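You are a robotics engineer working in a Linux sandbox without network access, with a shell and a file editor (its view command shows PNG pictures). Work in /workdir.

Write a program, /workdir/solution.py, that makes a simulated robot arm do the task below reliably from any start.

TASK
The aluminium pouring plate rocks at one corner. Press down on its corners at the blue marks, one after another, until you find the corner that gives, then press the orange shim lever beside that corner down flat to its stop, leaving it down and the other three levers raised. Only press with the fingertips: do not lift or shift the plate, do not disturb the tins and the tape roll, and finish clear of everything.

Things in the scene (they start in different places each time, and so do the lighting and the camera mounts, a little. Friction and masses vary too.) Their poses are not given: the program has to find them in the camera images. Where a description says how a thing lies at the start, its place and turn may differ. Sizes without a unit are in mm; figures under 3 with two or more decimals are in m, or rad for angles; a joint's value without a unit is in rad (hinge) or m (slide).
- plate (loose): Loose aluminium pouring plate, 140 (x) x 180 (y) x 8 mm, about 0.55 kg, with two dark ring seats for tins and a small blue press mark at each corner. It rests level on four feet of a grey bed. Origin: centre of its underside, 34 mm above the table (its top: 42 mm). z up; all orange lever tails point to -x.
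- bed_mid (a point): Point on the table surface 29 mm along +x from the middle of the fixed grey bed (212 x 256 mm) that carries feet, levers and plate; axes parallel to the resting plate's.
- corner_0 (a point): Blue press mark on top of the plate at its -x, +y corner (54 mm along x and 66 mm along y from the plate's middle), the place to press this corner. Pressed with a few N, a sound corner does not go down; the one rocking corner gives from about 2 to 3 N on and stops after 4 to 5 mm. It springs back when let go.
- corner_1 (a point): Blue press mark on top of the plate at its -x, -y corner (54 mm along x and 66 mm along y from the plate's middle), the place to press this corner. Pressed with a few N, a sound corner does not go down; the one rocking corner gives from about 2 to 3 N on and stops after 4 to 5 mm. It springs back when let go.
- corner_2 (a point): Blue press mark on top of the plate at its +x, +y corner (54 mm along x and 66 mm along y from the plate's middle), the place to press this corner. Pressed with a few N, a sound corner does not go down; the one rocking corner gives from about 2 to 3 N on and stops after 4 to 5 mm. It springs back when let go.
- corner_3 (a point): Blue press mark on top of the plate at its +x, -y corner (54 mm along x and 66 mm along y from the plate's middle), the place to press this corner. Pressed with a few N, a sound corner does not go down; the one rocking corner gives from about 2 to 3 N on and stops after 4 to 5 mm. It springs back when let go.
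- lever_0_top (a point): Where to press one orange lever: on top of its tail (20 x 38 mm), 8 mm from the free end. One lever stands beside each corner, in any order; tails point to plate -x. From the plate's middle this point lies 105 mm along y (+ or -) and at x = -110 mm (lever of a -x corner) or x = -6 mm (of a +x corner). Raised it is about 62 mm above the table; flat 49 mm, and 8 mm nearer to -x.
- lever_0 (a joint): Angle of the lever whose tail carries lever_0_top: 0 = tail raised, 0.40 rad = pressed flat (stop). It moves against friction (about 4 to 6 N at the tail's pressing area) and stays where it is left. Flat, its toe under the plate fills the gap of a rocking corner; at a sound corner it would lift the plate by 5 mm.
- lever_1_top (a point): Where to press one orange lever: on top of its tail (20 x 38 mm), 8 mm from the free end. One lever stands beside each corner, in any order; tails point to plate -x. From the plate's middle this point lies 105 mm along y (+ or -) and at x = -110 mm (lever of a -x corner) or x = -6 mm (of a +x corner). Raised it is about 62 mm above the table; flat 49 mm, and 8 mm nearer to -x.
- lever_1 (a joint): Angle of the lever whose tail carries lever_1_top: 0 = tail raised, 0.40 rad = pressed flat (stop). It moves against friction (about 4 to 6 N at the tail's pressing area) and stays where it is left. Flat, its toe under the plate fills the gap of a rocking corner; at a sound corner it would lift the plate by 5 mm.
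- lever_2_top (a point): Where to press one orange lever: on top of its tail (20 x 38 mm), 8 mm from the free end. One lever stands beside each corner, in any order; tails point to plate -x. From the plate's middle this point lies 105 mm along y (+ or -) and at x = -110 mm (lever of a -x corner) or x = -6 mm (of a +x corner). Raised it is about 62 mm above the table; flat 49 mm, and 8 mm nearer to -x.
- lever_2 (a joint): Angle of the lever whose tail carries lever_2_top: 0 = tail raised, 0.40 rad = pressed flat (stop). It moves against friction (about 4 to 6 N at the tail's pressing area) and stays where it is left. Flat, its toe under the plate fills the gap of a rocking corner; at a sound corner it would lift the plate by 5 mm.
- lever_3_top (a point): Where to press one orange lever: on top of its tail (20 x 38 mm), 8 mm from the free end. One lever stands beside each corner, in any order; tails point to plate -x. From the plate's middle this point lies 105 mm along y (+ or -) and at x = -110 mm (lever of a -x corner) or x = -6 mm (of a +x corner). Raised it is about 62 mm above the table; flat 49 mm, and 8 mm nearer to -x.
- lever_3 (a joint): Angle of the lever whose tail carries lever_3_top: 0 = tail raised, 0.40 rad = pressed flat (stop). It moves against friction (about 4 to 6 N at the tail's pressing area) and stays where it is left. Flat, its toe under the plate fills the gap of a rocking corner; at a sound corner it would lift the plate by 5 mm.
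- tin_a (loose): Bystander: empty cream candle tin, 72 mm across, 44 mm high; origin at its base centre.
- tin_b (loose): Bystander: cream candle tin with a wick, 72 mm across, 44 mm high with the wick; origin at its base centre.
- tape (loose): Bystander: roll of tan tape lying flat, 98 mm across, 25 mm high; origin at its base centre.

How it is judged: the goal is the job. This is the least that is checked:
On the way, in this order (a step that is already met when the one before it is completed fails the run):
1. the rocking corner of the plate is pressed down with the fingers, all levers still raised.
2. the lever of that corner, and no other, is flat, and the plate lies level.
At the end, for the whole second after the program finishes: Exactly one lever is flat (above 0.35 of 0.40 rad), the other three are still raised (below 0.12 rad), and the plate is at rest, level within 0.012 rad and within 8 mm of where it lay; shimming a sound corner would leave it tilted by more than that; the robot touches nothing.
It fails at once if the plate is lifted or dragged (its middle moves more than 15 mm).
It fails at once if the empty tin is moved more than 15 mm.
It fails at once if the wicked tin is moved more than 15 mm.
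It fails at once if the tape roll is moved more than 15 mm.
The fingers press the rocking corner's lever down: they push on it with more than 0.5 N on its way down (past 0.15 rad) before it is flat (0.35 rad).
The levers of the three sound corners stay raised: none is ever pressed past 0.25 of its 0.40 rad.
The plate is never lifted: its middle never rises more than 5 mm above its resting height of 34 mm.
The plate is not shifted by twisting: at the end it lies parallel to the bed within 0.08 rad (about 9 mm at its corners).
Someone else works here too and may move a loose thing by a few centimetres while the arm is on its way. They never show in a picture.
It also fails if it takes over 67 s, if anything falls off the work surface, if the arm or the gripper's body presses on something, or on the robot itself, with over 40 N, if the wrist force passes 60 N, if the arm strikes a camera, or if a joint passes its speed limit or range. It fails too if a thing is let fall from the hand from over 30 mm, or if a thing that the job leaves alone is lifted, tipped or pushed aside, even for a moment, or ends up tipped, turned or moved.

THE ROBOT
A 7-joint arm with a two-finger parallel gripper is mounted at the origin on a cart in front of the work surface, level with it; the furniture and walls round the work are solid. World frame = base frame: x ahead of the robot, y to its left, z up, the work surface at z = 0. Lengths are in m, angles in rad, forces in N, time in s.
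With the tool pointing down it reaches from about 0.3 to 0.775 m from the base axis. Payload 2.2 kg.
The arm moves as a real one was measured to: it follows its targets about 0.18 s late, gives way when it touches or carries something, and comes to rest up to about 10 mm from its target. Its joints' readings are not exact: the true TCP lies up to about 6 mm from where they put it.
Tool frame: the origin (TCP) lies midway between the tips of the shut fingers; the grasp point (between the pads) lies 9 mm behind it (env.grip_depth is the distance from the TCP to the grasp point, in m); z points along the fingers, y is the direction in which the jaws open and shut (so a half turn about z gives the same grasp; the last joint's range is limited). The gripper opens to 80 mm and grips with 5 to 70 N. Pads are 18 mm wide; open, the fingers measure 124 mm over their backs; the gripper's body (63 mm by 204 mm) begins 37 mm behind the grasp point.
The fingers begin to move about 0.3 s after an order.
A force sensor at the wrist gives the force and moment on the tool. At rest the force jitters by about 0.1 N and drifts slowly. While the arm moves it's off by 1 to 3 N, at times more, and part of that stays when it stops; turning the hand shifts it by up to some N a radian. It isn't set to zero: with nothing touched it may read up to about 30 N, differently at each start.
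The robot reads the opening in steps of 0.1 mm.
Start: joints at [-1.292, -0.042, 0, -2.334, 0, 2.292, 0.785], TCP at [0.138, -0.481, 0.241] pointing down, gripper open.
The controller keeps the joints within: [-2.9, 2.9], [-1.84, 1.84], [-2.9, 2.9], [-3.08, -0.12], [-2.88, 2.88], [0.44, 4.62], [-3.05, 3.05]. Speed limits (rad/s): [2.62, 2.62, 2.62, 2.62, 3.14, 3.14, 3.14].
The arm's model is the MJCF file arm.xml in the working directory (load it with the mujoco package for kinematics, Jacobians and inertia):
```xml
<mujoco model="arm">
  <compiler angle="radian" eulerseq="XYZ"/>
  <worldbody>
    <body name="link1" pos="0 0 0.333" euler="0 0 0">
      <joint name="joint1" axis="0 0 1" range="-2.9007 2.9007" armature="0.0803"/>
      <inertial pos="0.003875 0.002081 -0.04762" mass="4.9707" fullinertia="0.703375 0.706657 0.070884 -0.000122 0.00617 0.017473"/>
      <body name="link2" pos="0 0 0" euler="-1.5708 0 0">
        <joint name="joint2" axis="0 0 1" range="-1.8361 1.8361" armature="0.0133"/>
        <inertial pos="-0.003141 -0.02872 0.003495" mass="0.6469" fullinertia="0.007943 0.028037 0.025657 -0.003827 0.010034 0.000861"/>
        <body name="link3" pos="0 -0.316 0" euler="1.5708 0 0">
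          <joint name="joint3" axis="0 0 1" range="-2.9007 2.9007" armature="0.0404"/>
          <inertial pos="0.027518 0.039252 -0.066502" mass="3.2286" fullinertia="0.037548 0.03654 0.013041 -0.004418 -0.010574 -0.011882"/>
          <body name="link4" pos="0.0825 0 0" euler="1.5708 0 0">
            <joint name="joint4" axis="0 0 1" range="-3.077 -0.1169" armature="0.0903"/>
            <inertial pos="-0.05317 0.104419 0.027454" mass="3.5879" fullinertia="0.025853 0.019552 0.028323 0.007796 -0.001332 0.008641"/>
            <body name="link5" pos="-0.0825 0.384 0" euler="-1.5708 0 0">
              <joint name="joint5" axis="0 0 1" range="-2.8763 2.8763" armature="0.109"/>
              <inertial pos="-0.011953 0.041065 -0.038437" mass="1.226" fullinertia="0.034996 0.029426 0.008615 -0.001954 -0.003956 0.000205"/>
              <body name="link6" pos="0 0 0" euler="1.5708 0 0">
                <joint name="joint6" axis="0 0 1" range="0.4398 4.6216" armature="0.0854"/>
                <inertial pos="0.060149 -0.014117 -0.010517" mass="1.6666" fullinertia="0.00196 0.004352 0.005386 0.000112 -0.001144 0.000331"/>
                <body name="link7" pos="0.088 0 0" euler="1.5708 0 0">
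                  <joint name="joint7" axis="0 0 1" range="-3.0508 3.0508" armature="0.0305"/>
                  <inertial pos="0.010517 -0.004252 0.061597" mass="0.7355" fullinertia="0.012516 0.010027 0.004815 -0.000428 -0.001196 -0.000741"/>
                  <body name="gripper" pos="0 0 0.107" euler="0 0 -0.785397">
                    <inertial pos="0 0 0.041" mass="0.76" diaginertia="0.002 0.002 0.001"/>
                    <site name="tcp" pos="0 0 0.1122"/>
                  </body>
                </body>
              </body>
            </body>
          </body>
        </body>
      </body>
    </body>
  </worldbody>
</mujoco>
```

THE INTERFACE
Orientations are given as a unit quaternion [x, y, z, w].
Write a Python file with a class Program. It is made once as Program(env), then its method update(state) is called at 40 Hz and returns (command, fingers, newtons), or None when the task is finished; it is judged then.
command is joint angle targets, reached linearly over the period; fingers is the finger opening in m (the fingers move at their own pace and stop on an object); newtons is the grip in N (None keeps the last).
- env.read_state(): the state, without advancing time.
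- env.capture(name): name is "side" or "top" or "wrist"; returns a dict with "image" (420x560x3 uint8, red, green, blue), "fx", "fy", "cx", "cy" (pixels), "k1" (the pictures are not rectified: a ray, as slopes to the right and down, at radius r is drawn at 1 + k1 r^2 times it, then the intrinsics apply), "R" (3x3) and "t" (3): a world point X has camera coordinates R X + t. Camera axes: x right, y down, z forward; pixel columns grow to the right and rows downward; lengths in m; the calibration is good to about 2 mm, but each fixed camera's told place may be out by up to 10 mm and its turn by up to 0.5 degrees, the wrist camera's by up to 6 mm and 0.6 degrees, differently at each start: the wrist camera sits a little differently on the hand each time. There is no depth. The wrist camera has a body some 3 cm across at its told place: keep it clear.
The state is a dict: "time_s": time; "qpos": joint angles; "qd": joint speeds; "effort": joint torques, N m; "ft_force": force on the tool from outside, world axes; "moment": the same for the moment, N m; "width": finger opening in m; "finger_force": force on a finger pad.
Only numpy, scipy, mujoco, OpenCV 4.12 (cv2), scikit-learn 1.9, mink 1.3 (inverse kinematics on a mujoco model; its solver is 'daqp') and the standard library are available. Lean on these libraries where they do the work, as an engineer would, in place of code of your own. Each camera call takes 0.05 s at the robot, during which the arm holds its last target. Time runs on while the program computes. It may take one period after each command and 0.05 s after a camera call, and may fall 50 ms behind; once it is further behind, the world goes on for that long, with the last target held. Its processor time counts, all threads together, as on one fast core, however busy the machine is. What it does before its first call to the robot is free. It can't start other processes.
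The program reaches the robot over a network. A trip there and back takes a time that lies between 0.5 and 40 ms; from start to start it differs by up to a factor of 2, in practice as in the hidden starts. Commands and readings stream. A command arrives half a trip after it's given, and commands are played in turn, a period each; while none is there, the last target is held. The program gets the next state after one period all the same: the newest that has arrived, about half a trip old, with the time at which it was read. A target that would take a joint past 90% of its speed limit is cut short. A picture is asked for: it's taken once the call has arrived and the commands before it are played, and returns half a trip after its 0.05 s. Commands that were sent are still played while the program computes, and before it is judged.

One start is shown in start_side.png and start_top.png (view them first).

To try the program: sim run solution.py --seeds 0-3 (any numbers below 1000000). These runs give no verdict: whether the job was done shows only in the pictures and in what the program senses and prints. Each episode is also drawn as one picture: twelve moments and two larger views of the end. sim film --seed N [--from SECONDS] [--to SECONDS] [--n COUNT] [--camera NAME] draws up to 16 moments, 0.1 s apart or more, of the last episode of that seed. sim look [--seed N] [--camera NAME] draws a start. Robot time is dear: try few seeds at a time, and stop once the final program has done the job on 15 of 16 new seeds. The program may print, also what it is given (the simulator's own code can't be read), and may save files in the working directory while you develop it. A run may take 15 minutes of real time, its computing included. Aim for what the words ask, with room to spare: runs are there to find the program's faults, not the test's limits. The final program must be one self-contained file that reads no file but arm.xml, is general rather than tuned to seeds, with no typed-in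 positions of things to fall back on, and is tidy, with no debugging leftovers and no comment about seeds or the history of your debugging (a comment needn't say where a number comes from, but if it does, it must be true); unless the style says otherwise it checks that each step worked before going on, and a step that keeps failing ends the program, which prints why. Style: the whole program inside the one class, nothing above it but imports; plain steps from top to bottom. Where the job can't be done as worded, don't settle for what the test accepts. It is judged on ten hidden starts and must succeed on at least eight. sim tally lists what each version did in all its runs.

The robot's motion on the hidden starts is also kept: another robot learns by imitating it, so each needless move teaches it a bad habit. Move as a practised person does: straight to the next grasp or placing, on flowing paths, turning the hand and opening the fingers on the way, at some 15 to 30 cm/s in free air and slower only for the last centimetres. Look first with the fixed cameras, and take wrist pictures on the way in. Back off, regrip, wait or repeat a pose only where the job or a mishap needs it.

View /workdir/start_side.png

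View /workdir/start_top.png

```bash
cd /workdir; ls -la; sim --help; sim run --help; sim look --help; sim film --help; nproc; python -V
```

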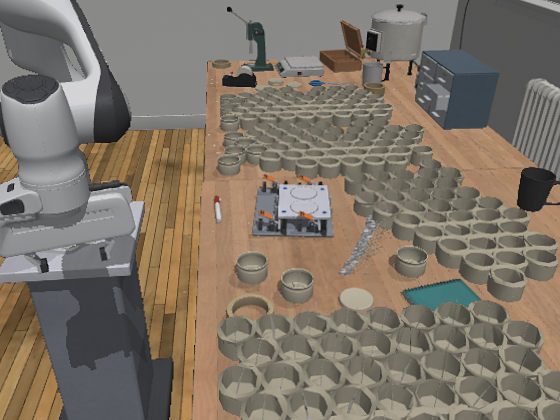

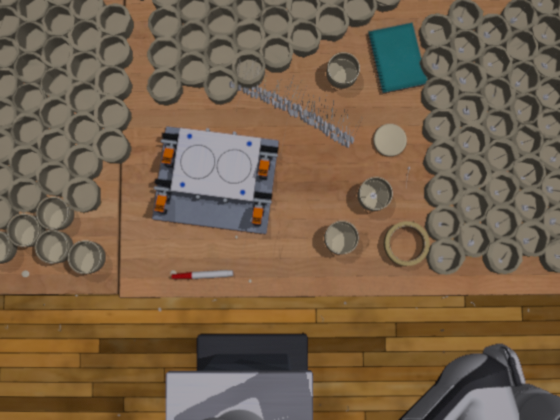

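```text
total 620
drwxr-xr-x  3 agent agent   4096 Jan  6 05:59 .
drwxr-xr-x 23 root  root    4096 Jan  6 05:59 ..
-rw-r--r--  1 agent agent   2542 Jan  1  1970 arm.xml
drwxr-xr-x  2 agent agent   4096 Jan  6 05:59 pics
-rw-r--r--  1 agent agent 330294 Jan  1  1970 start_side.png
-rw-r--r--  1 agent agent 285142 Jan  1  1970 start_top.png
usage: sim [-h] {run,look,film,tally} ...

positional arguments:
  {run,look,film,tally}

options:
  -h, --help            show this help message and exit
usage: sim run [-h] [--seeds SEEDS] [--film] program

positional arguments:
  program

options:
  -h, --help     show this help message and exit
  --seeds SEEDS
  --film
usage: sim look [-h] [--seed SEED] [--camera CAMERA]

options:
  -h, --help       show this help message and exit
  --seed SEED
  --camera CAMERA
usage: sim film [-h] [--seed SEED] [--from START] [--to STOP] [--n N]
                [--camera CAMERA]

options:
  -h, --help       show this help message and exit
  --seed SEED
  --from START
  --to STOP
  --n N
  --camera CAMERA
4
Python 3.13.15
```

```bash
cd /workdir; for s in 1 2 3 4 5 6; do sim look --seed $s --camera top; done; sim look --seed 1 --camera wrist; ls -la pics; sim tally
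python -c "
import cv2
a=cv2.imread('start_top.png')[110:250,140:300];b=cv2.imread('start_side.png')[140:280,215:375]
import numpy as np
cv2.imwrite('pics/z.png',cv2.resize(np.hstack([a,b]),None,fx=5,fy=5,interpolation=cv2.INTER_CUBIC))"
```

View /workdir/pics/z.png

```text
picture: /workdir/pics/look_1.png
picture: /workdir/pics/look_2.png
picture: /workdir/pics/look_3.png
picture: /workdir/pics/look_4.png
picture: /workdir/pics/look_5.png
picture: /workdir/pics/look_6.png
picture: /workdir/pics/look_7.png
total 2024
drwxr-xr-x 2 agent agent   4096 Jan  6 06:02 .
drwxr-xr-x 3 agent agent   4096 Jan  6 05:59 ..
-rw-r--r-- 1 agent agent 284949 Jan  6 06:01 look_1.png
-rw-r--r-- 1 agent agent 292486 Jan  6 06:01 look_2.png
-rw-r--r-- 1 agent agent 284764 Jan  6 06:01 look_3.png
-rw-r--r-- 1 agent agent 288888 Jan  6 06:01 look_4.png
-rw-r--r-- 1 agent agent 291581 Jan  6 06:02 look_5.png
-rw-r--r-- 1 agent agent 274339 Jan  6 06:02 look_6.png
-rw-r--r-- 1 agent agent 334092 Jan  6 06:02 look_7.png
no runs yet
```

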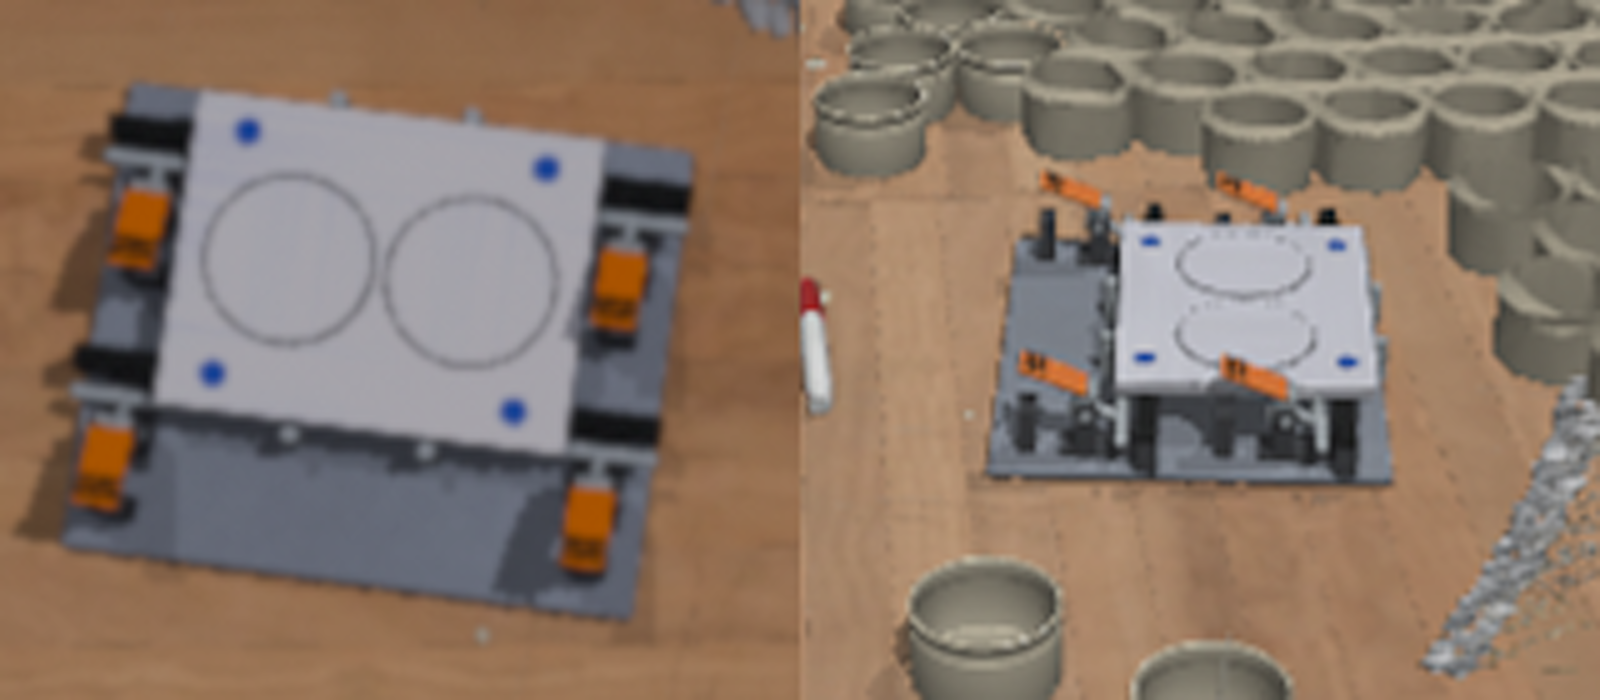

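```bash
cd /workdir; python -c "
import cv2,numpy as np
I=[cv2.imread(f'pics/look_{i}.png') for i in range(1,7)]
cv2.imwrite('pics/z.png',np.vstack([np.hstack(I[:3]),np.hstack(I[3:])]))"
```

View /workdir/pics/z.png

View /workdir/pics/look_7.png

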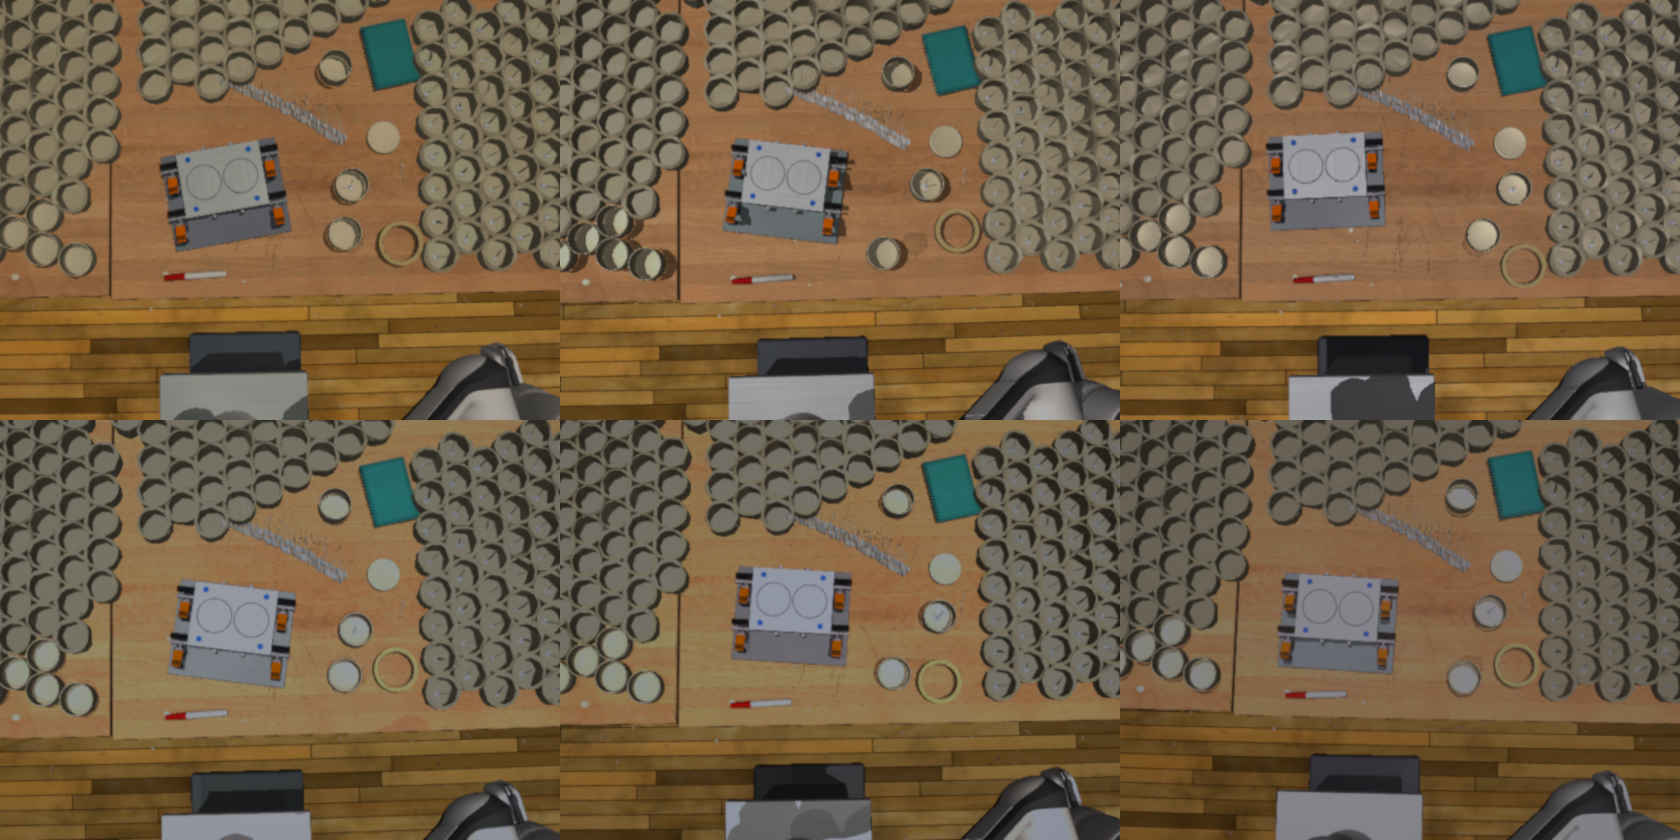

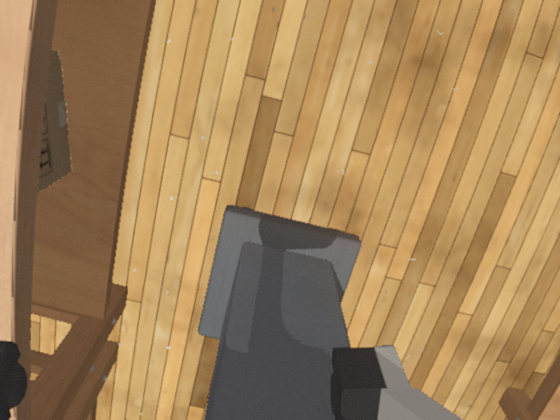

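```bash
cd /workdir; mkdir -p dev; cat > dev/p0.py <<'E'
import numpy as np, pickle
class Program:
    def __init__(s, env):
        s.env=env
    def update(s, st):
        d={n:s.env.capture(n) for n in ("top","side","wrist")}
        d['st']=st
        pickle.dump(d,open('/workdir/dev/p0.pkl','wb'))
        np.set_printoptions(precision=4,suppress=True)
        print(st, s.env.grip_depth)
        for n in ("top","side","wrist"):
            c=d[n]; print(n,{k:v for k,v in c.items() if k!='image'}, -np.array(c['R']).T@c['t'])
        return None
E
time sim run dev/p0.py --seeds 1; ls dev pics
```

```text
seed 1: ran (1.48 s)
  peaks (forces smoothed over 0.04 s; joint_speed as a share of its limit): {'wrist_N': 0.07, 'joint_speed': 0.0}
  printed:
    {'time_s': 0.0, 'qpos': array([-1.2921, -0.043 ,  0.0001, -2.3339,  0.    ,  2.2924,  0.7854]), 'qd': array([-0.0032, -0.0009,  0.004 ,  0.0022,  0.0019,  0.003 ,  0.0017]), 'effort': array([ -0.0312, -26.4125,  -0.0172,  20.6528,   0.5023,   2.2489,
             0.2373]), 'ft_force': array([ 1.1431, -7.1602, -3.2644]), 'moment': array([ 0.0197, -0.014 ,  0.0252]), 'finger_force': 0.0, 'width': 0.080454} 0.0088
    top {'fx': 625.0744968235965, 'fy': 625.0744968235965, 'cx': 272.6963887487517, 'cy': 208.10930962020888, 'k1': -0.04671167384067962, 'R': array([[-0.0191, -0.9998,  0.0022],
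           [-0.9954,  0.0188, -0.0935],
           [ 0.0934, -0.0039, -0.9956]]), 't': array([-0.0699,  0.4981,  1.3255])} [ 0.3706 -0.0741  1.3664]
    side {'fx': 518.3220203814648, 'fy': 518.3220203814648, 'cx': 277.8531236231516, 'cy': 214.943439638619, 'k1': 0.04867956041915913, 'R': array([[ 0.9912, -0.1323, -0.0109],
           [-0.0801, -0.5303, -0.844 ],
           [ 0.1059,  0.8375, -0.5362]]), 't': array([-0.5211,  0.0273,  1.3732])} [ 0.3733 -1.2045  0.7536]
    wrist {'fx': 453.3889577589288, 'fy': 453.3889577589288, 'cx': 278.38173315305687, 'cy': 208.22164403017513, 'k1': -0.13499081857010223, 'R': array([[-0.961 , -0.2765,  0.0006],
           [-0.2605,  0.9061,  0.3333],
           [-0.0927,  0.3201, -0.9428]]), 't': array([-0.024 ,  0.4278,  0.5052])} [ 0.1352 -0.556   0.3338]
1 run
dev:
p0.pkl
p0.py

pics:
look_1.png
look_2.png
look_3.png
look_4.png
look_5.png
look_6.png
look_7.png
z.png

real	0m16.232s
user	0m0.111s
sys	0m0.077s
```

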